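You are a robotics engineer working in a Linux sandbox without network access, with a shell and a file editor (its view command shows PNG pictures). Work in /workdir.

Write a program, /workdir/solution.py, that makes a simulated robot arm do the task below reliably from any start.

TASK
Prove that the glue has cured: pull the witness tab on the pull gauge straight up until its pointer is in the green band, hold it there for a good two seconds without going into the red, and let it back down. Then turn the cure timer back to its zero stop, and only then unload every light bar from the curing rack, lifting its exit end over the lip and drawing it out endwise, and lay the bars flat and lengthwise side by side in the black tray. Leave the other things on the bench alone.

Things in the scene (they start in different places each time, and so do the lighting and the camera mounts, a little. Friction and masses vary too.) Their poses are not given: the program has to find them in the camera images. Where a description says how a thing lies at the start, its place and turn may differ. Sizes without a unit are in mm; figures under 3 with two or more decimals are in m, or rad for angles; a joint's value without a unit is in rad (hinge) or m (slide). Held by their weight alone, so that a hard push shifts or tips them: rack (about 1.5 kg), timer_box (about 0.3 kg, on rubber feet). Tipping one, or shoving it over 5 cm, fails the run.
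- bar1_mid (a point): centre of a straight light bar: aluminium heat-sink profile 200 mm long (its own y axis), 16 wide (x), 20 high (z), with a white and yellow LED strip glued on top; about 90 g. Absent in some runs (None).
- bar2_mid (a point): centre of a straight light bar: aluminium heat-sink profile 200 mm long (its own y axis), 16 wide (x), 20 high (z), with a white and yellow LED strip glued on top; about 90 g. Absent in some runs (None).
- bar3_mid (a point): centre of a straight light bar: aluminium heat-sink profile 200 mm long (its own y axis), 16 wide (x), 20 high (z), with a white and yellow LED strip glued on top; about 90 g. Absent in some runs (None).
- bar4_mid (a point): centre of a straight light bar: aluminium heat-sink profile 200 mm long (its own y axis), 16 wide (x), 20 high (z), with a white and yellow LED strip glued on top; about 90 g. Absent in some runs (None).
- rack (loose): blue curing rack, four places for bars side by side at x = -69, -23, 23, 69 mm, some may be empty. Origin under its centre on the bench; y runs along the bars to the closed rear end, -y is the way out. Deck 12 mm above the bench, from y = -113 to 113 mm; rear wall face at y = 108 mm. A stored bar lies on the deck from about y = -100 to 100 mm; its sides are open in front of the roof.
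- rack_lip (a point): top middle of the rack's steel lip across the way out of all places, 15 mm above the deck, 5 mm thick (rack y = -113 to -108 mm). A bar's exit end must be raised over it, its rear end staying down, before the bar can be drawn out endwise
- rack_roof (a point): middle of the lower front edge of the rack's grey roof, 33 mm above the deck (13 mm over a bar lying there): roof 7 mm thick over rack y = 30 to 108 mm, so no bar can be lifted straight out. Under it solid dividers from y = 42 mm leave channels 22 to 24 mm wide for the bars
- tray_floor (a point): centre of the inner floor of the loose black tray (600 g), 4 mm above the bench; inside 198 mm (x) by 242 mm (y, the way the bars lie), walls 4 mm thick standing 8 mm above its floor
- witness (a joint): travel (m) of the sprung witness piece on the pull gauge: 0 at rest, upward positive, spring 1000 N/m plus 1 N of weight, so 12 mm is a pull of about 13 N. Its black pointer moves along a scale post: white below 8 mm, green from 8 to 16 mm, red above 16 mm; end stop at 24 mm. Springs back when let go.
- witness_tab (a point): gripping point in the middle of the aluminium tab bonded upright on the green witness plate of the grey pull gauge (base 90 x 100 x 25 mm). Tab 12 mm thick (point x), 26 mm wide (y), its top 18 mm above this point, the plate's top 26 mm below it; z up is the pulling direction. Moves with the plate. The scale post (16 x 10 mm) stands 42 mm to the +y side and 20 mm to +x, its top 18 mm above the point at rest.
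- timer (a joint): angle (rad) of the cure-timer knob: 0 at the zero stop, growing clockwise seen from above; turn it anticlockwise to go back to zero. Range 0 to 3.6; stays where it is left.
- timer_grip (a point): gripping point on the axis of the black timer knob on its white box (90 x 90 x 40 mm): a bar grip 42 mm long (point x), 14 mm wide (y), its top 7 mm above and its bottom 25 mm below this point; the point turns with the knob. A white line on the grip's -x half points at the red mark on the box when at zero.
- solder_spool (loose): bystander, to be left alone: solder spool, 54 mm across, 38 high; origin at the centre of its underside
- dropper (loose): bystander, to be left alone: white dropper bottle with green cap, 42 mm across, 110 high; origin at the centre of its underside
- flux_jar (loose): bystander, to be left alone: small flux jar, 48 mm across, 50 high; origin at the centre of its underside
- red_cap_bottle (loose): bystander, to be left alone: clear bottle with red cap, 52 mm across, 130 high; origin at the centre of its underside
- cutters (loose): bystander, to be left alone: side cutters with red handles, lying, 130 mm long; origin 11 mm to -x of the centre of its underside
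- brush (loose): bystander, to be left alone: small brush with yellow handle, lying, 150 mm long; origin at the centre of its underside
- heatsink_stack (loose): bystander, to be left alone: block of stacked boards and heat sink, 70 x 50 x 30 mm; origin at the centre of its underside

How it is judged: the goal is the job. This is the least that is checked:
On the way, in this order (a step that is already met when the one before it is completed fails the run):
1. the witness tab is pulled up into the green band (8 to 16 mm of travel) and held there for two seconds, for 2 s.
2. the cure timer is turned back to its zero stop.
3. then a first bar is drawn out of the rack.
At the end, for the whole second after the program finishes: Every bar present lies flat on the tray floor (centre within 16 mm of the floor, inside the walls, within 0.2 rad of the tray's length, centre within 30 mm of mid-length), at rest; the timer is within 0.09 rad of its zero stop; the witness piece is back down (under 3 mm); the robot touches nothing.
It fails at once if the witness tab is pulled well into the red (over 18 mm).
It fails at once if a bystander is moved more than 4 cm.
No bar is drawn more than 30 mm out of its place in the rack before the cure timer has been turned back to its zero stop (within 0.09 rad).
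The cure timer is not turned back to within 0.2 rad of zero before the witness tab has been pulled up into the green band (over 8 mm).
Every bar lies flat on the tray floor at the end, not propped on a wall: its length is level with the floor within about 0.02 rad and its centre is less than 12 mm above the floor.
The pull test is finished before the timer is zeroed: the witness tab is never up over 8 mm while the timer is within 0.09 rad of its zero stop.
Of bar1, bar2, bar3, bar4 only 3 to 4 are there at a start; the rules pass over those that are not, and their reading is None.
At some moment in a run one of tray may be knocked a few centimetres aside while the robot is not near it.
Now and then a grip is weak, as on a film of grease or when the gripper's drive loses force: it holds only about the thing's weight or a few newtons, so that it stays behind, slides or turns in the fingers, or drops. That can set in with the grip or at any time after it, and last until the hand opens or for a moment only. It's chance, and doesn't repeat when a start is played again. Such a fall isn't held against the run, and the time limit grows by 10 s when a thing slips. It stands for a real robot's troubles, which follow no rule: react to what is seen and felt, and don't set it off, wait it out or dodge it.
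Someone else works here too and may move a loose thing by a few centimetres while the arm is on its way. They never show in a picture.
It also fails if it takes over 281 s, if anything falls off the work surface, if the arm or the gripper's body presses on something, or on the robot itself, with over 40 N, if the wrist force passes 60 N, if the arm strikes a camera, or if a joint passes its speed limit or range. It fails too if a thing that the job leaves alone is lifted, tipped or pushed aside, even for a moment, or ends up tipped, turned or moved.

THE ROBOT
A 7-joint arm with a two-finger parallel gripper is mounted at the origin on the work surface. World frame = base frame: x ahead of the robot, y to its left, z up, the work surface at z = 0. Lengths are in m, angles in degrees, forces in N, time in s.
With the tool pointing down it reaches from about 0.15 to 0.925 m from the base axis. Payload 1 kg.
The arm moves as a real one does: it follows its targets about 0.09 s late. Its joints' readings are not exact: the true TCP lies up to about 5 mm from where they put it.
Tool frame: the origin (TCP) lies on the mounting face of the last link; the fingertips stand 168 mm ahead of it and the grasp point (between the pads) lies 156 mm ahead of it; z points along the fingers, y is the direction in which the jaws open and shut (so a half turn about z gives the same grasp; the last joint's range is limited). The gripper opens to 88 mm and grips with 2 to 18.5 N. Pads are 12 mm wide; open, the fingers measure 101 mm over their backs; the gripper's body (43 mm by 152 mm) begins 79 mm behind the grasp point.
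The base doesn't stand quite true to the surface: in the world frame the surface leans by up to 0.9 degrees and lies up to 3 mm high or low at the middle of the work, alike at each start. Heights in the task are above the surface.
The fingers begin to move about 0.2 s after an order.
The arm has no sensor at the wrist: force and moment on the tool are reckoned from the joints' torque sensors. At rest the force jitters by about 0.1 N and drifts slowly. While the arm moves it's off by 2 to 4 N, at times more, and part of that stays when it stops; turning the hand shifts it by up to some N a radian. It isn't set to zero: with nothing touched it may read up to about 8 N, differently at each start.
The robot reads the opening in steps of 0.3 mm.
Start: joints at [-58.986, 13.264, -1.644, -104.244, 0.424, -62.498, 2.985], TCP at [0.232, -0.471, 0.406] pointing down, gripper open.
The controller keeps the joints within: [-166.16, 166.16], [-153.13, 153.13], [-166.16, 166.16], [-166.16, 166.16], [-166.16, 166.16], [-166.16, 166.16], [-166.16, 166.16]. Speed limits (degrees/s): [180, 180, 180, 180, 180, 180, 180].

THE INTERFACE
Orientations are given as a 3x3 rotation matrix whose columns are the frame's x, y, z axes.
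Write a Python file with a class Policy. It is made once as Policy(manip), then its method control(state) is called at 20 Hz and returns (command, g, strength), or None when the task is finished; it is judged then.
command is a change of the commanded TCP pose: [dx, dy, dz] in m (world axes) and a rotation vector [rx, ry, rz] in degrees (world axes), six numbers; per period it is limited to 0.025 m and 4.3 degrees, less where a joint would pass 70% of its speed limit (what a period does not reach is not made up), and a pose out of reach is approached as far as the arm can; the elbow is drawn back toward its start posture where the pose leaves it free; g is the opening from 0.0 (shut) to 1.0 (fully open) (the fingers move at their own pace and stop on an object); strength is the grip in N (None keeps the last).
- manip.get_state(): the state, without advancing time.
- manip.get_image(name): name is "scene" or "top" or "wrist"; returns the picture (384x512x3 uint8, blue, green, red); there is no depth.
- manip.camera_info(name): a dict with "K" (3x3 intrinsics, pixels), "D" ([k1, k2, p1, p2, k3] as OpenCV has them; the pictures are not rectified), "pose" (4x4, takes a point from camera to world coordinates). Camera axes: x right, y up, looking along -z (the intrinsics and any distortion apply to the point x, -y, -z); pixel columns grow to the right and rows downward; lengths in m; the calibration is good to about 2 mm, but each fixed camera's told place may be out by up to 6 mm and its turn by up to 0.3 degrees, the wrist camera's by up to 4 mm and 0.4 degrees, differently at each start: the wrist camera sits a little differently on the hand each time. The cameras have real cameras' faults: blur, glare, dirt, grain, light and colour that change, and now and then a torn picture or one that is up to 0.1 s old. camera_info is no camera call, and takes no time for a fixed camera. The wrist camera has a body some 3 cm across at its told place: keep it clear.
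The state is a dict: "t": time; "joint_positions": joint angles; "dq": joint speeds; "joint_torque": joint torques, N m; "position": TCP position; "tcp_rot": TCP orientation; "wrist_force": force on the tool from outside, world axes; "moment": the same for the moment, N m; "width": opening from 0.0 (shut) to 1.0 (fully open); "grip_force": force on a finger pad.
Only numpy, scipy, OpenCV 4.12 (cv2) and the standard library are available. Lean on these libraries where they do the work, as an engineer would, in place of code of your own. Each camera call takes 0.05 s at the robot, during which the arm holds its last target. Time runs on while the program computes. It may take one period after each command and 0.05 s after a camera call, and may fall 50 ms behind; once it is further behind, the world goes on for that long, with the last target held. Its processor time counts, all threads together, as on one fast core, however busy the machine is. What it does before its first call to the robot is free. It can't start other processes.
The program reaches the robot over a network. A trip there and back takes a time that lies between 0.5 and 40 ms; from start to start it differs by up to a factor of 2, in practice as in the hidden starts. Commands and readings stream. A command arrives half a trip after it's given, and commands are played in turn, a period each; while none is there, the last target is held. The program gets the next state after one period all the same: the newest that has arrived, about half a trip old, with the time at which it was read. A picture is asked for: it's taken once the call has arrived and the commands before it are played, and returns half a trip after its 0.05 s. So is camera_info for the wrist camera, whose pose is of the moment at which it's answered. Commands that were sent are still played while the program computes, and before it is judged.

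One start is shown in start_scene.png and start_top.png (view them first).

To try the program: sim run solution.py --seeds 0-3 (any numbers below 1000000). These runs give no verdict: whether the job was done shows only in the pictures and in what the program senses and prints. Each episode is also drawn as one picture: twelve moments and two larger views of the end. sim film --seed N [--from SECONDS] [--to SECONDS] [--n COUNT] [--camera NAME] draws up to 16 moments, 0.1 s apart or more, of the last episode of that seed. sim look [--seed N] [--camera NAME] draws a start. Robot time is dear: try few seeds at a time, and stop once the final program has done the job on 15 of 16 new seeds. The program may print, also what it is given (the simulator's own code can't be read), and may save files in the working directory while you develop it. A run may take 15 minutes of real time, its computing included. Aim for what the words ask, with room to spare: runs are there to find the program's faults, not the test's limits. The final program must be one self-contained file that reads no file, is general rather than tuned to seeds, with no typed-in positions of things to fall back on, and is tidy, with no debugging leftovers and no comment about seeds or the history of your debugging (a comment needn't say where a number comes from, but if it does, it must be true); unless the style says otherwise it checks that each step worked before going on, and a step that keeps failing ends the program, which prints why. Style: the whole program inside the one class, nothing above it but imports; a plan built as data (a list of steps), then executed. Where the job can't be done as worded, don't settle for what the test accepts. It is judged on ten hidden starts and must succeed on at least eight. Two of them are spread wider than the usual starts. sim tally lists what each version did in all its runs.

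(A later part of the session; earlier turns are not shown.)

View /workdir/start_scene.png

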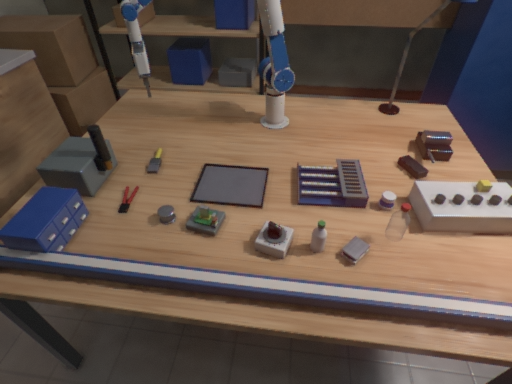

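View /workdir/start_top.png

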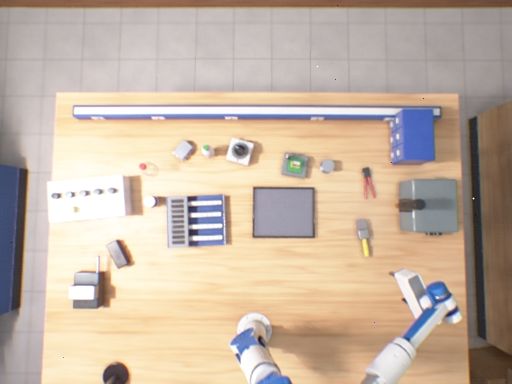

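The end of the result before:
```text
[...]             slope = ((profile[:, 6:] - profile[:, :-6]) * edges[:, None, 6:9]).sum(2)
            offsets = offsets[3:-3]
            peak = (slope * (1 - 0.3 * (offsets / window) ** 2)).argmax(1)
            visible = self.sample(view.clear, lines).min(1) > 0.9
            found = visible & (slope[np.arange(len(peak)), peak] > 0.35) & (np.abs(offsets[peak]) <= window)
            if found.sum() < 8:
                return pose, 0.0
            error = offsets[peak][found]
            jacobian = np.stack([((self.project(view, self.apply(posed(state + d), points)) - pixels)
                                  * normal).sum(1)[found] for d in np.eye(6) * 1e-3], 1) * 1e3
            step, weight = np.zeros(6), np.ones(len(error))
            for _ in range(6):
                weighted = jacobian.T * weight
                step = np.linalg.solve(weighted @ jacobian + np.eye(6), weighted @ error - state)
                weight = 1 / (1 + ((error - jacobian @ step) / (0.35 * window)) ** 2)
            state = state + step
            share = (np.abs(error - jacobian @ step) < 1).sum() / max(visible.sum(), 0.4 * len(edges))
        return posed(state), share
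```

```bash
cd /workdir && cat -n solution.py | sed -n 1,480p
```

```bash
cd /workdir && cat -n solution.py | sed -n 481,800p
```

```bash
cd /workdir && cat -n solution.py | sed -n '801,$p'; cat mkdev.py; sim tally
```

```text
     1	from types import SimpleNamespace
     2	
     3	import cv2
     4	import numpy as np
     5	from scipy.spatial.transform import Rotation
     6	
     7	
     8	class Policy:
     9	    """Pull test, cure timer, then the light bars from the rack into the tray.
    10	
    11	    Poses are 4x4 matrices in metres. Shapes are written in millimetres. The
    12	    hand frame sits at the grasp point with z up and the wrist camera on +x.
    13	    """
    14	
    15	    PERIOD = 0.05
    16	    GRASP_DEPTH = 0.156      # grasp point ahead of the TCP
    17	    FULL_OPENING = 0.088
    18	    STRENGTH = 18.5
    19	    CAMERA_OFFSET = 0.072    # wrist camera beside the hand's axis
    20	    TRAVEL_HEIGHT = 0.16     # the fingertips clear the tallest bottle
    21	    TWIST_LIMIT = 2.5        # usable turn of the last joint
    22	    STRADDLE = 0.036         # opening for reaching down around a thing
    23	
    24	    TAB_GRIP = 0.057         # grasp heights above the bench
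    25	    KNOB_GRIP = 0.071
    26	    KNOB_TOP = 0.085
    27	    PRESS = 7.0              # newtons on the knob, so that the box's feet hold while it turns
    28	    PULL = 0.012             # middle of the green band
    29	    HOLD = 3.0
    30	
    31	    PLACES = (-0.069, -0.023, 0.023, 0.069)
    32	    DECK = 0.012
    33	    BAR_GRIP = 0.020         # grasp point above the bar's underside
    34	    LEDS = np.arange(-4, 5) * 0.021
    35	    FLOOR = 0.004
    36	    LANE_PITCH = 0.040
    37	
    38	    COLOURS = {  # blue, green, red
    39	        "wood": (115, 155, 200), "green": (65, 130, 55), "grey": (115, 117, 122),
    40	        "white": (195, 200, 210), "dial": (110, 112, 118), "black": (42, 42, 45),
    41	        "glue": (50, 155, 185), "blue": (125, 70, 45), "slot": (62, 62, 66),
    42	        "floor": (108, 104, 108), "led": (100, 200, 230), "strip": (215, 222, 232),
    43	        "red": (50, 50, 170)}
    44	    FINGER_OUTLINE = (  # edges of the open finger on the hand's +y side
    45	        ((6, 50.3, -11), (6, 52.2, 29)), ((-3.5, 44, 35), (-3.5, 44, -9)),
    46	        ((6.8, 46.5, -12), (6.8, 50.2, -12)), ((10, 48.8, 36.5), (10, 52.4, 36.5)),
    47	        ((10, 52, 38), (10, 53.2, 60)), ((-10, 47.7, 56), (-10, 48.5, 35)),
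    48	        ((20, 48, 71.2), (20, 58, 71.2)))
    49	
    50	    class Failed(Exception):
    51	        """An attempt at a step did not work."""
    52	
    53	    def __init__(self, manip):
    54	        self.manip = manip
    55	        self.models = self.build_models()
    56	        self.plan = [  # name, action, attempts
    57	            ("calibrate the wrist camera", self.calibrate, 5),
    58	            ("find the things", self.survey, 3),
    59	            ("pull test", self.pull_test, 5),
    60	            ("zero the timer", self.zero_timer, 5),
    61	            ("count the bars", self.count_bars, 4),
    62	            *[(f"unload bar {n + 1}", self.unload_bar, 6) for n in range(len(self.PLACES))],
    63	            ("check the rack and the tray", self.final_check, 5),
    64	        ]
    65	        self.mount_fix = np.eye(4)
    66	        self.things = {}      # latest pose of gauge, timer, rack and tray
    67	        self.second_guess = {}  # where else a thing may be, until the wrist camera has seen it
    68	        self.bar_count = 0
    69	        self.filling = 1      # direction along the tray's x in which it is filled
    70	        self.laid = []        # bars lying well in the tray, in the tray's frame
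    71	        self.grip = None      # pose of the held bar in the hand
    72	        self.leds_up = True   # whether the held bar shows its LEDs
    73	        self.fumbled = False  # whether a bar may have fallen and rolled over
    74	        self.last_bar = None  # where a bar was last held
    75	        self.attempt = 0
    76	        self.state = manip.get_state()
    77	        self.target = self.sent = self.hand()
    78	        self.give, self.wanted_force = np.zeros(3), None
    79	        self.opening = self.FULL_OPENING
    80	        self.program = self.execute()
    81	
    82	    def control(self, state):
    83	        self.state = state
    84	        return next(self.program, None)
    85	
    86	    def execute(self):
    87	        for name, action, attempts in self.plan:
    88	            for self.attempt in range(attempts):
    89	                try:
    90	                    yield from action()
    91	                    break
    92	                except self.Failed as reason:
    93	                    print(f"{self.state['t']:.1f} s: {name}, attempt {self.attempt + 1}: {reason}")
    94	                    yield from self.back_off()
    95	            else:
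    96	                print(f"Giving up: '{name}' failed {attempts} times.")
    97	                return
    98	        print(f"{self.state['t']:.1f} s: done, {self.bar_count} bars are in the tray.")
    99	
   100	    def require(self, condition, reason):
   101	        if not condition:
   102	            raise self.Failed(reason)
   103	
   104	    # ------------------------------------------------------------------- steps
   105	
   106	    def calibrate(self):
   107	        """Correct the wrist camera's told mount by where it sees the open fingers."""
   108	        if self.attempt:
   109	            yield from self.move(self.target @ self.frame(0.02, yaw=0.3))
   110	        yield from self.wait(0.3)
   111	        view, edges = self.picture("wrist"), self.finger_edges()
   112	        fits = [self.fit(view, edges, view.hand @ self.frame(x, 0, z), [0.004] * 3 + [0.003, 0.003, 0.005],
   113	                         (7, 5, 3, 2, 1.5, 1.5))
   114	                for x in (-0.003, 0, 0.003) for z in (-0.002, 0.002)]
   115	        seen, share = max(fits, key=lambda fit: fit[1])
   116	        self.require(share > 0.93 - 0.05 * self.attempt, "the fingers are not seen clearly")
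   117	        self.mount_fix = self.within(view.pose, view.hand @ self.within(seen, view.pose))
   118	
   119	    def survey(self):
   120	        """Find every thing roughly, anywhere within reach, in the top picture."""
   121	        yield from self.wait(0.1)
   122	        view = self.picture("top")
   123	        for name, symmetry, step in (("rack", 360, 6), ("tray", 180, 4), ("gauge", 90, 15), ("timer", 90, 15)):
   124	            model, yaws = self.models[name], np.radians(np.arange(-symmetry / 2, symmetry / 2, step))
   125	            matches = [(score, pose)
   126	                       for score, pose in self.search(view, model, self.frame(0.52), (0.36, 0.6), yaws, 0.004, 25)
   127	                       if score > 0.35 and np.linalg.norm(pose[:2, 3]) < 0.87]
   128	            self.require(matches, f"the {name} is not in the top picture")
   129	            if name == "rack":  # other things are blue as well: its stripes have to match too
   130	                stripes = SimpleNamespace(**{**vars(model), "weights": (1.0, 0.3, 0.3)})
   131	                matches = [(score + self.search(view, stripes, pose, (0.008, 0.008), [-0.05, 0, 0.05], 0.004)[0][0],
   132	                            pose) for score, pose in matches]
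   133	            best, *rest = [pose for _, pose in sorted(matches, key=lambda match: -match[0])]
   134	            self.things[name] = best
   135	            self.second_guess[name] = next(
   136	                (pose for pose in rest if np.linalg.norm(pose[:2, 3] - best[:2, 3]) > 0.06), best)
   137	
   138	    def pull_test(self):
   139	        """Pull the tab into the green band, hold it there and let it down again."""
   140	        yield from self.overlook("gauge")
   141	        side = min((np.pi / 2, -np.pi / 2),
   142	                   key=lambda yaw: abs(self.twist(self.things["gauge"] @ self.frame(yaw=yaw))))
   143	        yield from self.line_up("gauge", self.frame(z=0.13, yaw=side))
   144	        gauge = self.things["gauge"]
   145	        grasp = gauge @ self.frame(z=self.TAB_GRIP, yaw=side)
   146	        slack = yield from self.take(grasp, 0.035, (0.010, 0.014))
   147	        self.comply(slack * [1, 1, np.nan])
   148	        rest = self.plate_height(gauge, 0)
   149	
   150	        yield from self.move(grasp @ self.frame(z=self.PULL), speed=0.012, settle=0.3)
   151	        taut = yield from self.felt()
   152	        travels = [self.plate_height(gauge, self.PULL) - rest]
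   153	        end, weakest = self.state["t"] + self.HOLD, slack[2] - taut[2]
   154	        while weakest > 7 and self.state["t"] < end:
   155	            weakest = min(weakest, slack[2] - (yield from self.felt())[2])
   156	        travels.append(self.plate_height(gauge, self.PULL) - rest)
   157	
   158	        yield from self.move(grasp, speed=0.012, stop=lambda: self.state["wrist_force"][2] > slack[2] + 3)
   159	        self.comply(None)
   160	        yield from self.jaws(self.STRADDLE)
   161	        self.require(weakest > 7 and min(travels) > 0.0095,
   162	                     f"the tab slipped ({weakest:.1f} N, {min(travels) * 1000:.1f} mm)")
   163	        self.require(self.plate_height(gauge, 0) - rest < 0.002, "the witness did not come back down")
   164	        print(f"{self.state['t']:.1f} s: held the tab at {min(travels) * 1000:.1f} mm, {weakest:.1f} N.")
   165	        yield from self.rise()
   166	
   167	    def zero_timer(self):
   168	        """Turn the knob back, in as many strokes as the wrist needs, until it is seen at zero."""
   169	        yaw = None
   170	        for stroke in range(5):
   171	            view = yield from self.overlook("timer", yaw)
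   172	            self.find_red_mark(view)
   173	            angle = self.read_timer(view)
   174	            if angle < 0.045:
   175	                print(f"{self.state['t']:.1f} s: the timer reads {angle:.3f} rad.")
   176	                return
   177	            self.require(stroke < 4, f"the timer still reads {angle:.2f} rad")
   178	            side = min((-angle, np.pi - angle), key=lambda yaw: self.stroke_cost(yaw, angle))
   179	            yield from self.line_up("timer", self.frame(z=0.13, yaw=side))
   180	            grasp = self.things["timer"] @ self.frame(z=self.KNOB_GRIP, yaw=side)
   181	            free = yield from self.take(grasp, 0.03, (0.012, 0.0165))
   182	            self.comply(free + [np.nan, np.nan, self.PRESS])
   183	            for _ in range(15):
   184	                if (yield from self.felt())[2] > free[2] + 0.7 * self.PRESS:
   185	                    break
   186	            else:
   187	                raise self.Failed("the box cannot be held down")
   188	            room = self.TWIST_LIMIT - self.twist(grasp)
   189	            if room < angle + 0.05:
   190	                yield from self.move(grasp @ self.frame(yaw=min(room, angle - 0.5)), turn_speed=0.7, settle=0.2)
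   191	            else:
   192	                yield from self.move(grasp @ self.frame(yaw=max(angle - 0.15, 0)), turn_speed=0.7)
   193	                yield from self.move(grasp @ self.frame(yaw=angle + 0.03), turn_speed=0.2, settle=0.3)
   194	            self.comply(free + [np.nan, np.nan, 0])
   195	            yield from self.wait(0.6)
   196	            self.comply(None)
   197	            yield from self.jaws(self.STRADDLE)
   198	            yield from self.rise()
   199	            yaw = self.yaw(self.target)
   200	
   201	    def count_bars(self):
   202	        """Count the bars, and fill the tray from the side away from the rack so that none crosses another."""
   203	        view = yield from self.overlook("rack")
   204	        self.bar_count = len(self.bars_in_rack(view))
   205	        self.require(self.bar_count >= 3, f"only {self.bar_count} bars are seen in the rack")
   206	        if np.cos(self.yaw(self.things["tray"]) - self.yaw(self.things["rack"])) < 0:
   207	            self.things["tray"] = self.things["tray"] @ self.frame(yaw=np.pi)
   208	        yield from self.overlook("tray")
   209	        self.filling = 1 if self.within(self.things["tray"], self.things["rack"])[0, 3] > 0 else -1
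   210	
   211	    def unload_bar(self):
   212	        """Bring one more bar into the tray: one that went astray, or the next in the rack."""
   213	        before = len(self.laid)
   214	        if before >= self.bar_count:
   215	            return
   216	        view = yield from self.overlook("rack")
   217	        stored = self.bars_in_rack(view)
   218	        if len(stored) + before >= self.bar_count:
   219	            yield from self.draw_out(*stored[0 if self.filling > 0 else -1])
   220	            yield from self.lay()
   221	        else:
   222	            yield from self.inspect_tray()
   223	            if len(self.laid) > before:
   224	                return
   225	            yield from self.lift_stray((yield from self.find_stray()))
   226	            yield from self.lay()
   227	        yield from self.inspect_tray()
   228	        self.require(len(self.laid) > before, "the bar is not seen lying well in the tray")
   229	
   230	    def final_check(self):
   231	        """Leave only when the rack is empty and every bar lies well in the tray."""
   232	        view = yield from self.overlook("rack")
   233	        stored = self.bars_in_rack(view)
   234	        yield from self.inspect_tray()
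   235	        self.bar_count = max(self.bar_count, len(stored) + len(self.laid))
   236	        if len(self.laid) < self.bar_count:
   237	            yield from self.unload_bar()
   238	            self.require(len(self.laid) >= self.bar_count, "a bar is still missing from the tray")
   239	
   240	    # ---------------------------------------------------------- gauge and timer
   241	
   242	    def plate_height(self, gauge, expected):
   243	        """Height of the witness plate above its modelled rest, looked for near `expected`."""
   244	        for _ in range(3):
   245	            pose, share = self.fit(self.look(), self.models["plate"].edges, gauge @ self.frame(z=expected),
   246	                                   [0.0005, 0.0005, 0.005, 0, 0, 0.01], (7, 5, 3, 2, 1.5))
   247	            if share > 0.5:
   248	                return self.within(gauge, pose)[2, 3]
   249	        raise self.Failed("the witness plate is not seen where it should be")
   250	
   251	    def stroke_cost(self, yaw, angle):
   252	        """How badly a grasp at this yaw on the timer suits a turn by `angle`."""
   253	        start = self.twist(self.things["timer"] @ self.frame(yaw=yaw))
   254	        return abs(start + angle / 2) + 10 * (abs(start) > self.TWIST_LIMIT)
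   255	
   256	    def stripes(self, view, pose, xs, ys, z):
   257	        """Mean colour along x at each y, in a plane of the frame `pose`."""
   258	        x, y = np.meshgrid(xs, ys)
   259	        points = self.apply(pose, np.stack([x, y, x * 0 + z], -1))
   260	        return self.sample(view.image, self.project(view, points)).mean(1)
   261	
   262	    def find_red_mark(self, view):
   263	        """The box looks the same from four sides: turn its pose until the red mark is on -x."""
   264	        def redness(pose):
   265	            colours = self.stripes(view, pose, np.linspace(-0.043, -0.037, 5), np.linspace(-0.004, 0.004, 9), 0.04)
   266	            red = np.log(colours[:, 2] + 25) - np.log(colours[:, 1] + 25)
   267	            return red[3:6].max() - max(red[0], red[8])
   268	
   269	        timer = max((self.things["timer"] @ self.frame(yaw=n * np.pi / 2) for n in range(4)), key=redness)
   270	        self.require(redness(timer) > 0.12, "the timer's red mark is not seen")
   271	        self.things["timer"] = timer
   272	
   273	    def read_timer(self, view):
   274	        """Clockwise angle from the red mark to the knob's white line."""
   275	        timer = self.things["timer"]
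   276	
   277	        def line(angle):
   278	            levels = self.stripes(view, timer @ self.frame(yaw=-angle), np.linspace(-0.018, -0.004, 12),
   279	                                  [-0.0035, -0.0007, 0, 0.0007, 0.0035], self.KNOB_TOP).mean(1)
   280	            return levels[1:4].mean() - max(levels[0], levels[4])
   281	
   282	        angle = max(np.arange(-0.3, 3.9, 0.03), key=line)
   283	        self.require(line(angle) > 12, "the knob's white line is not seen")
   284	        knob, share = self.fit(view, self.models["knob"].edges, timer @ self.frame(yaw=-angle),
   285	                               [0.001, 0.0003, 0, 0, 0, 0.1], (2, 1.5, 1.5))
   286	        self.require(share > 0.6, "the knob's white line is not clear")
   287	        return angle - self.wrap(self.yaw(knob) - self.yaw(timer) + angle)
   288	
   289	    # --------------------------------------------------------------------- bars
   290	
   291	    def count_leds(self, view, bar):
   292	        """Slide a bar's pose by whole LED pitches onto the lit row; returns it and the support for it."""
   293	        pitch, count = self.LEDS[1] - self.LEDS[0], len(self.LEDS)
   294	        ys = self.LEDS[0] + pitch * np.arange(-count, 2 * count)
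   295	
   296	        def yellow(x, y):
   297	            pixels = self.project(view, self.apply(bar, np.stack(
   298	                np.broadcast_arrays(x, ys[:, None] + y + np.linspace(-0.002, 0.002, 5), 0.0205), -1)))
   299	            blue, green, _ = np.log(self.sample(view.image, pixels).mean(1) + 25).T
   300	            return np.where(self.sample(view.clear, pixels).min(1) > 0.9, green - blue, np.nan)
   301	
   302	        # An LED is yellower than the strip on every side of it; where it is hidden it has no vote.
   303	        along = np.fmax(yellow(0, -0.009), yellow(0, 0.009))
   304	        across = np.fmax(yellow(-0.0052, 0), yellow(0.0052, 0))
   305	        votes = np.nan_to_num(np.clip((yellow(0, 0) - np.fmax(along, across)) / 0.05 - 1, -1, 1))
   306	        shifts = np.arange(-count, count + 1)
   307	        support = np.convolve(votes, np.ones(count), "valid") - 0.01 * np.abs(shifts)
   308	        return bar @ self.frame(y=shifts[support.argmax()] * pitch), support.max()
   309	
   310	    def shows_metal(self, view, bar, name):
   311	        """Whether a bare face runs the whole length: a bright back, or a side with its dark groove."""
   312	        def blue(*xs):
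   313	            return self.stripes(view, bar, xs, np.linspace(-0.092, 0.092, 12), self.models[name].height)[:, 0] + 10
   314	
   315	        if name != "bar side":
   316	            back, ground = blue(-0.004, 0, 0.004), [blue(x) for x in np.linspace(-0.06, 0.06, 25)]
   317	            return (np.sum(back > 1.15 * np.maximum(blue(-0.012), blue(0.012))) >= 11
   318	                    and np.median(back) > 1.3 * np.median(ground))
   319	        left, right = blue(-0.007, -0.004), blue(0.004, 0.007)
   320	        return np.sum(np.minimum(left, right) > 1.3 * blue(0.0)) >= 11 and abs(np.median(np.log(left / right))) < 0.2
   321	
   322	    def find_bars(self, view, name, rests, span, yaws, count, freedom):
   323	        """Distinct bars that are seen near any of the poses `rests`, the clearest first."""
   324	        model, fits, bare = self.models[name], [], name not in ("bar", "bar end")
   325	        for rest in rests:
   326	            for score, pose in self.search(view, model, rest, span, yaws, count=count):
   327	                if bare and score > 0.55:
   328	                    pose, share = self.fit(view, model.edges, pose, np.multiply(freedom, [1, 1, 1, 0, 0, 1]))
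   329	                    if share > 0.6 and self.shows_metal(view, pose, name):
   330	                        fits.append((score + share, pose))
   331	                elif not bare and score > 0.3:
   332	                    pose, _ = self.fit(view, model.edges, pose, freedom, (3, 2))
   333	                    pose, _ = self.count_leds(view, pose)
   334	                    pose, share = self.fit(view, model.edges, pose, freedom, (3, 2, 1.5))
   335	                    pose, support = self.count_leds(view, pose)
   336	                    if share > 0.55 and support > (4.5 if name == "bar" else 2.5):
   337	                        fits.append((support + share, pose))
   338	        return self.distinct(pose for _, pose in sorted(fits, key=lambda fit: -fit[0]))
   339	
   340	    def distinct(self, poses):
   341	        """The bar poses without those that repeat an earlier one."""
   342	        bars = []
   343	        for pose in poses:
   344	            offsets = [self.within(pose, other) for other in bars]
   345	            if not any(abs(o[0, 3]) < 0.013 and abs(o[1, 3]) < 0.15 and abs(o[0, 1]) < 0.12 for o in offsets):
   346	                bars.append(pose)
   347	        return bars
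   348	
   349	    def hide_roof(self, view):
   350	        self.hide(view, self.things["rack"], (-103, 103), (29, 113), (44, 53))
   351	
   352	    def bar_in_place(self, view, x):
   353	        """The bar whose rear end is under the roof in place `x`, or None.
   354	
   355	        It lies on the deck or, if part drawn, has its exit end on the lip.
   356	        """
   357	        rack = self.things["rack"]
   358	        self.hide_roof(view)
   359	
   360	        def resting(drawn):
   361	            return self.drawn_pose(x, drawn, np.arctan(0.015 / (0.208 - drawn)) * (drawn > 0.009), 0)
   362	
   363	        for drawn in (0.0, 0.025, 0.06):
   364	            for bar in self.find_bars(view, "bar end", [rack @ resting(drawn)], (0.012, 0.014),
   365	                                      np.radians(np.arange(-6, 7, 2)), 1, [0.004, 0.004, 0.0005, 0, 0, 0.03]):
   366	                found = -self.within(rack, bar)[1, 3]
   367	                if found < -0.012:  # the rear wall rules this out: the first LED was missed
   368	                    found, bar = found + 0.021, bar @ self.frame(y=-0.021)
   369	                if abs(found - drawn) < 0.022 and (found > 0.009) == (drawn > 0) and self.under_roof(bar):
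   370	                    return bar
   371	        return None
   372	
   373	    def bars_in_rack(self, view):
   374	        """Place and pose of every bar in the rack."""
   375	        return [(x, bar) for x in self.PLACES if (bar := self.bar_in_place(view, x)) is not None]
   376	
   377	    def drawn_pose(self, x, drawn, tilt, lift):
   378	        """A bar in the rack's frame, tilted about its rear end, which is `lift` above the deck."""
   379	        return self.frame(x, 0.1 - drawn, self.DECK + lift, pitch=-tilt) @ self.frame(y=-0.1)
   380	
   381	    def pick(self, bar, height, along, lean=0.0):
   382	        """Grip across a bar, with the camera over its -y end and the hand leaning sideways by `lean`."""
   383	        def grasp(roll):
   384	            return bar @ self.frame(0, along, 0.010, roll=roll) @ self.frame(z=height - 0.010, yaw=-np.pi / 2)
   385	
   386	        self.last_bar, self.leds_up = bar, True
   387	        yield from self.take(grasp(lean), 0.022, (0.0135, 0.0225))
   388	        self.grip = self.within(grasp(0.0), bar)
   389	
   390	    def carry(self, bar, speed, settle=0.0):
   391	        """Move the held bar to a pose, stopping at once if it drops or runs into something."""
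   392	        blocked = self.guard("wrist_force", 9)
   393	        arrived = yield from self.move(bar @ np.linalg.inv(self.grip), speed, 0.5,
   394	                                       lambda: self.gap() < 0.012 or blocked(), settle)
   395	        self.last_bar = self.target @ self.grip
   396	        self.require(self.gap() >= 0.012, "the bar dropped")
   397	        self.require(arrived, "the bar ran into something")
   398	
   399	    def check_grip(self, slide, tilt):
   400	        """See how the bar sits in the hand; fail if it has shifted by more than allowed."""
   401	        if not self.leds_up:  # bare metal gives nothing to measure
   402	            return self.look()
   403	        for _ in range(2):
   404	            view = self.look()
   405	            expected = view.hand @ self.grip
   406	            for pitch in (0, -0.2, 0.2):
   407	                bars = self.find_bars(view, "bar end", [expected @ self.frame(pitch=pitch)], (0.003, 0.012), [0.0],
   408	                                      1, [0.002, 0.004, 0.006, 0.15, 0, 0.02])
   409	                if bars:
   410	                    shift = self.within(expected, bars[0])
   411	                    slid, tilted = np.linalg.norm(shift[1:3, 3]), np.arcsin(shift[2, 1])
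   412	                    self.require(slid < slide and abs(tilted) < tilt,
   413	                                 f"the bar slipped in the fingers ({slid * 1000:.0f} mm, {tilted:.2f} rad)")
   414	                    if slid > 0.004 or abs(tilted) > 0.06:
   415	                        self.grip = self.grip @ self.frame(0, *shift[1:3, 3], pitch=tilted)
   416	                    return view
   417	        raise self.Failed("the bar is not seen in the fingers")
   418	
   419	    def draw_out(self, x, from_above):
   420	        """Lift the exit end of the bar in place `x` over the lip and draw it out endwise."""
   421	        rack = self.things["rack"]
   422	        drawn = -self.within(rack, from_above)[1, 3]
   423	        yield from self.travel(rack @ self.frame(x, -drawn, 0.14, yaw=-np.pi / 2), self.STRADDLE)
   424	        yield from self.move(rack @ self.frame(x, -drawn, 0.09, yaw=-np.pi / 2), speed=0.15, settle=0.35)
   425	        bar = self.bar_in_place(self.look(), x)
   426	        self.require(bar is not None and np.linalg.norm(bar[:3, 3] - from_above[:3, 3]) < 0.005,
   427	                     "the bar is no longer where it was")
   428	        rack = self.frame(*(bar - from_above)[:2, 3]) @ rack
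   429	        # Over an outer place the gripper's body overhangs the rack: lean it clear of bottles there.
   430	        yield from self.pick(bar, self.BAR_GRIP, -0.006 * (self.attempt % 3 == 2), -0.08 * np.sign(x) * (abs(x) > 0.05))
   431	
   432	        def on_the_way(distance):
   433	            return rack @ self.drawn_pose(x, distance, 0.12 + 0.5 * max(distance, 0), 0.002)
   434	
   435	        yield from self.carry(on_the_way(drawn), 0.02, settle=0.25)
   436	        self.check_grip(0.005, 0.06)
   437	        yield from self.carry(on_the_way(max(drawn, 0.088)), 0.06, settle=0.25)
   438	        self.check_grip(0.008, 0.08)
   439	        clear, out = rack @ self.frame(x, -0.098), rack @ self.frame(x, -0.215)
   440	        height = self.carry_height([clear, out, self.free_lane(self.laid)])
   441	        yield from self.carry(self.frame(z=height) @ clear, 0.08)
   442	        yield from self.carry(self.frame(z=height) @ out, 0.15)
   443	
   444	    def carry_height(self, path):
   445	        """Carry low, so that a fall is short, unless the path passes the tab, the post or the knob."""
   446	        shares = np.linspace(0, 1, 12)[:, None, None]
   447	        axis = np.c_[np.zeros(11), np.linspace(-0.1, 0.1, 11), np.zeros(11)]
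   448	        swept = np.concatenate([self.apply(a, axis) * (1 - shares) + self.apply(b, axis) * shares
   449	                                for a, b in zip(path, path[1:])])[..., :2]
   450	        near = any(np.linalg.norm(swept - self.things[name][:2, 3], axis=-1).min() < 0.085
   451	                   for name in ("gauge", "timer"))
   452	        return 0.1 if near else 0.048
   453	
   454	    def free_lane(self, others):
   455	        """Where the next bar goes, given the bars `others` in the tray's frame."""
   456	        lanes = np.arange(-0.08, 0.0801, 0.001)
   457	        room = np.full(len(lanes), self.LANE_PITCH)
   458	        for bar in others:
   459	            room = np.minimum(room, np.abs(lanes - bar[0, 3]) - 0.1 * abs(bar[0, 1]))
   460	        first = -1.5 * self.LANE_PITCH * self.filling
   461	        return self.things["tray"] @ self.frame(lanes[np.argmax(room - 0.02 * np.abs(lanes - first))], 0, self.FLOOR)
   462	
   463	    def lay(self):
   464	        """Set the held bar down in a free lane of the tray, which may have been moved."""
   465	        height = (self.target @ self.grip)[2, 3] - self.things["tray"][2, 3] - self.FLOOR
   466	        lane = self.free_lane(self.laid)
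   467	        for _ in range(4):
   468	            yield from self.carry(self.frame(z=height) @ lane, 0.15, settle=0.3)
   469	            view = self.check_grip(0.03, 0.25)
   470	            self.hide(view, view.hand @ self.grip, (-10, 10), (-103, 30), (0, 21))
   471	            if self.locate(view, "tray", level=False):
   472	                tray = self.things["tray"]
   473	                seen = self.find_bars(view, "bar end", [tray @ self.frame(z=self.FLOOR)], (0.095, 0.03),
   474	                                      np.radians(np.arange(-12, 13, 2)), 6, [0.004, 0.004, 0.002, 0, 0, 0.03])
   475	                others = [self.within(tray, bar) for bar in seen]
   476	                previous, lane = lane, self.free_lane(others + self.laid * (len(others) < len(self.laid)))
   477	                if np.linalg.norm(lane[:2, 3] - previous[:2, 3]) < 0.012:
   478	                    break
   479	            else:
   480	                height += 0.03
```

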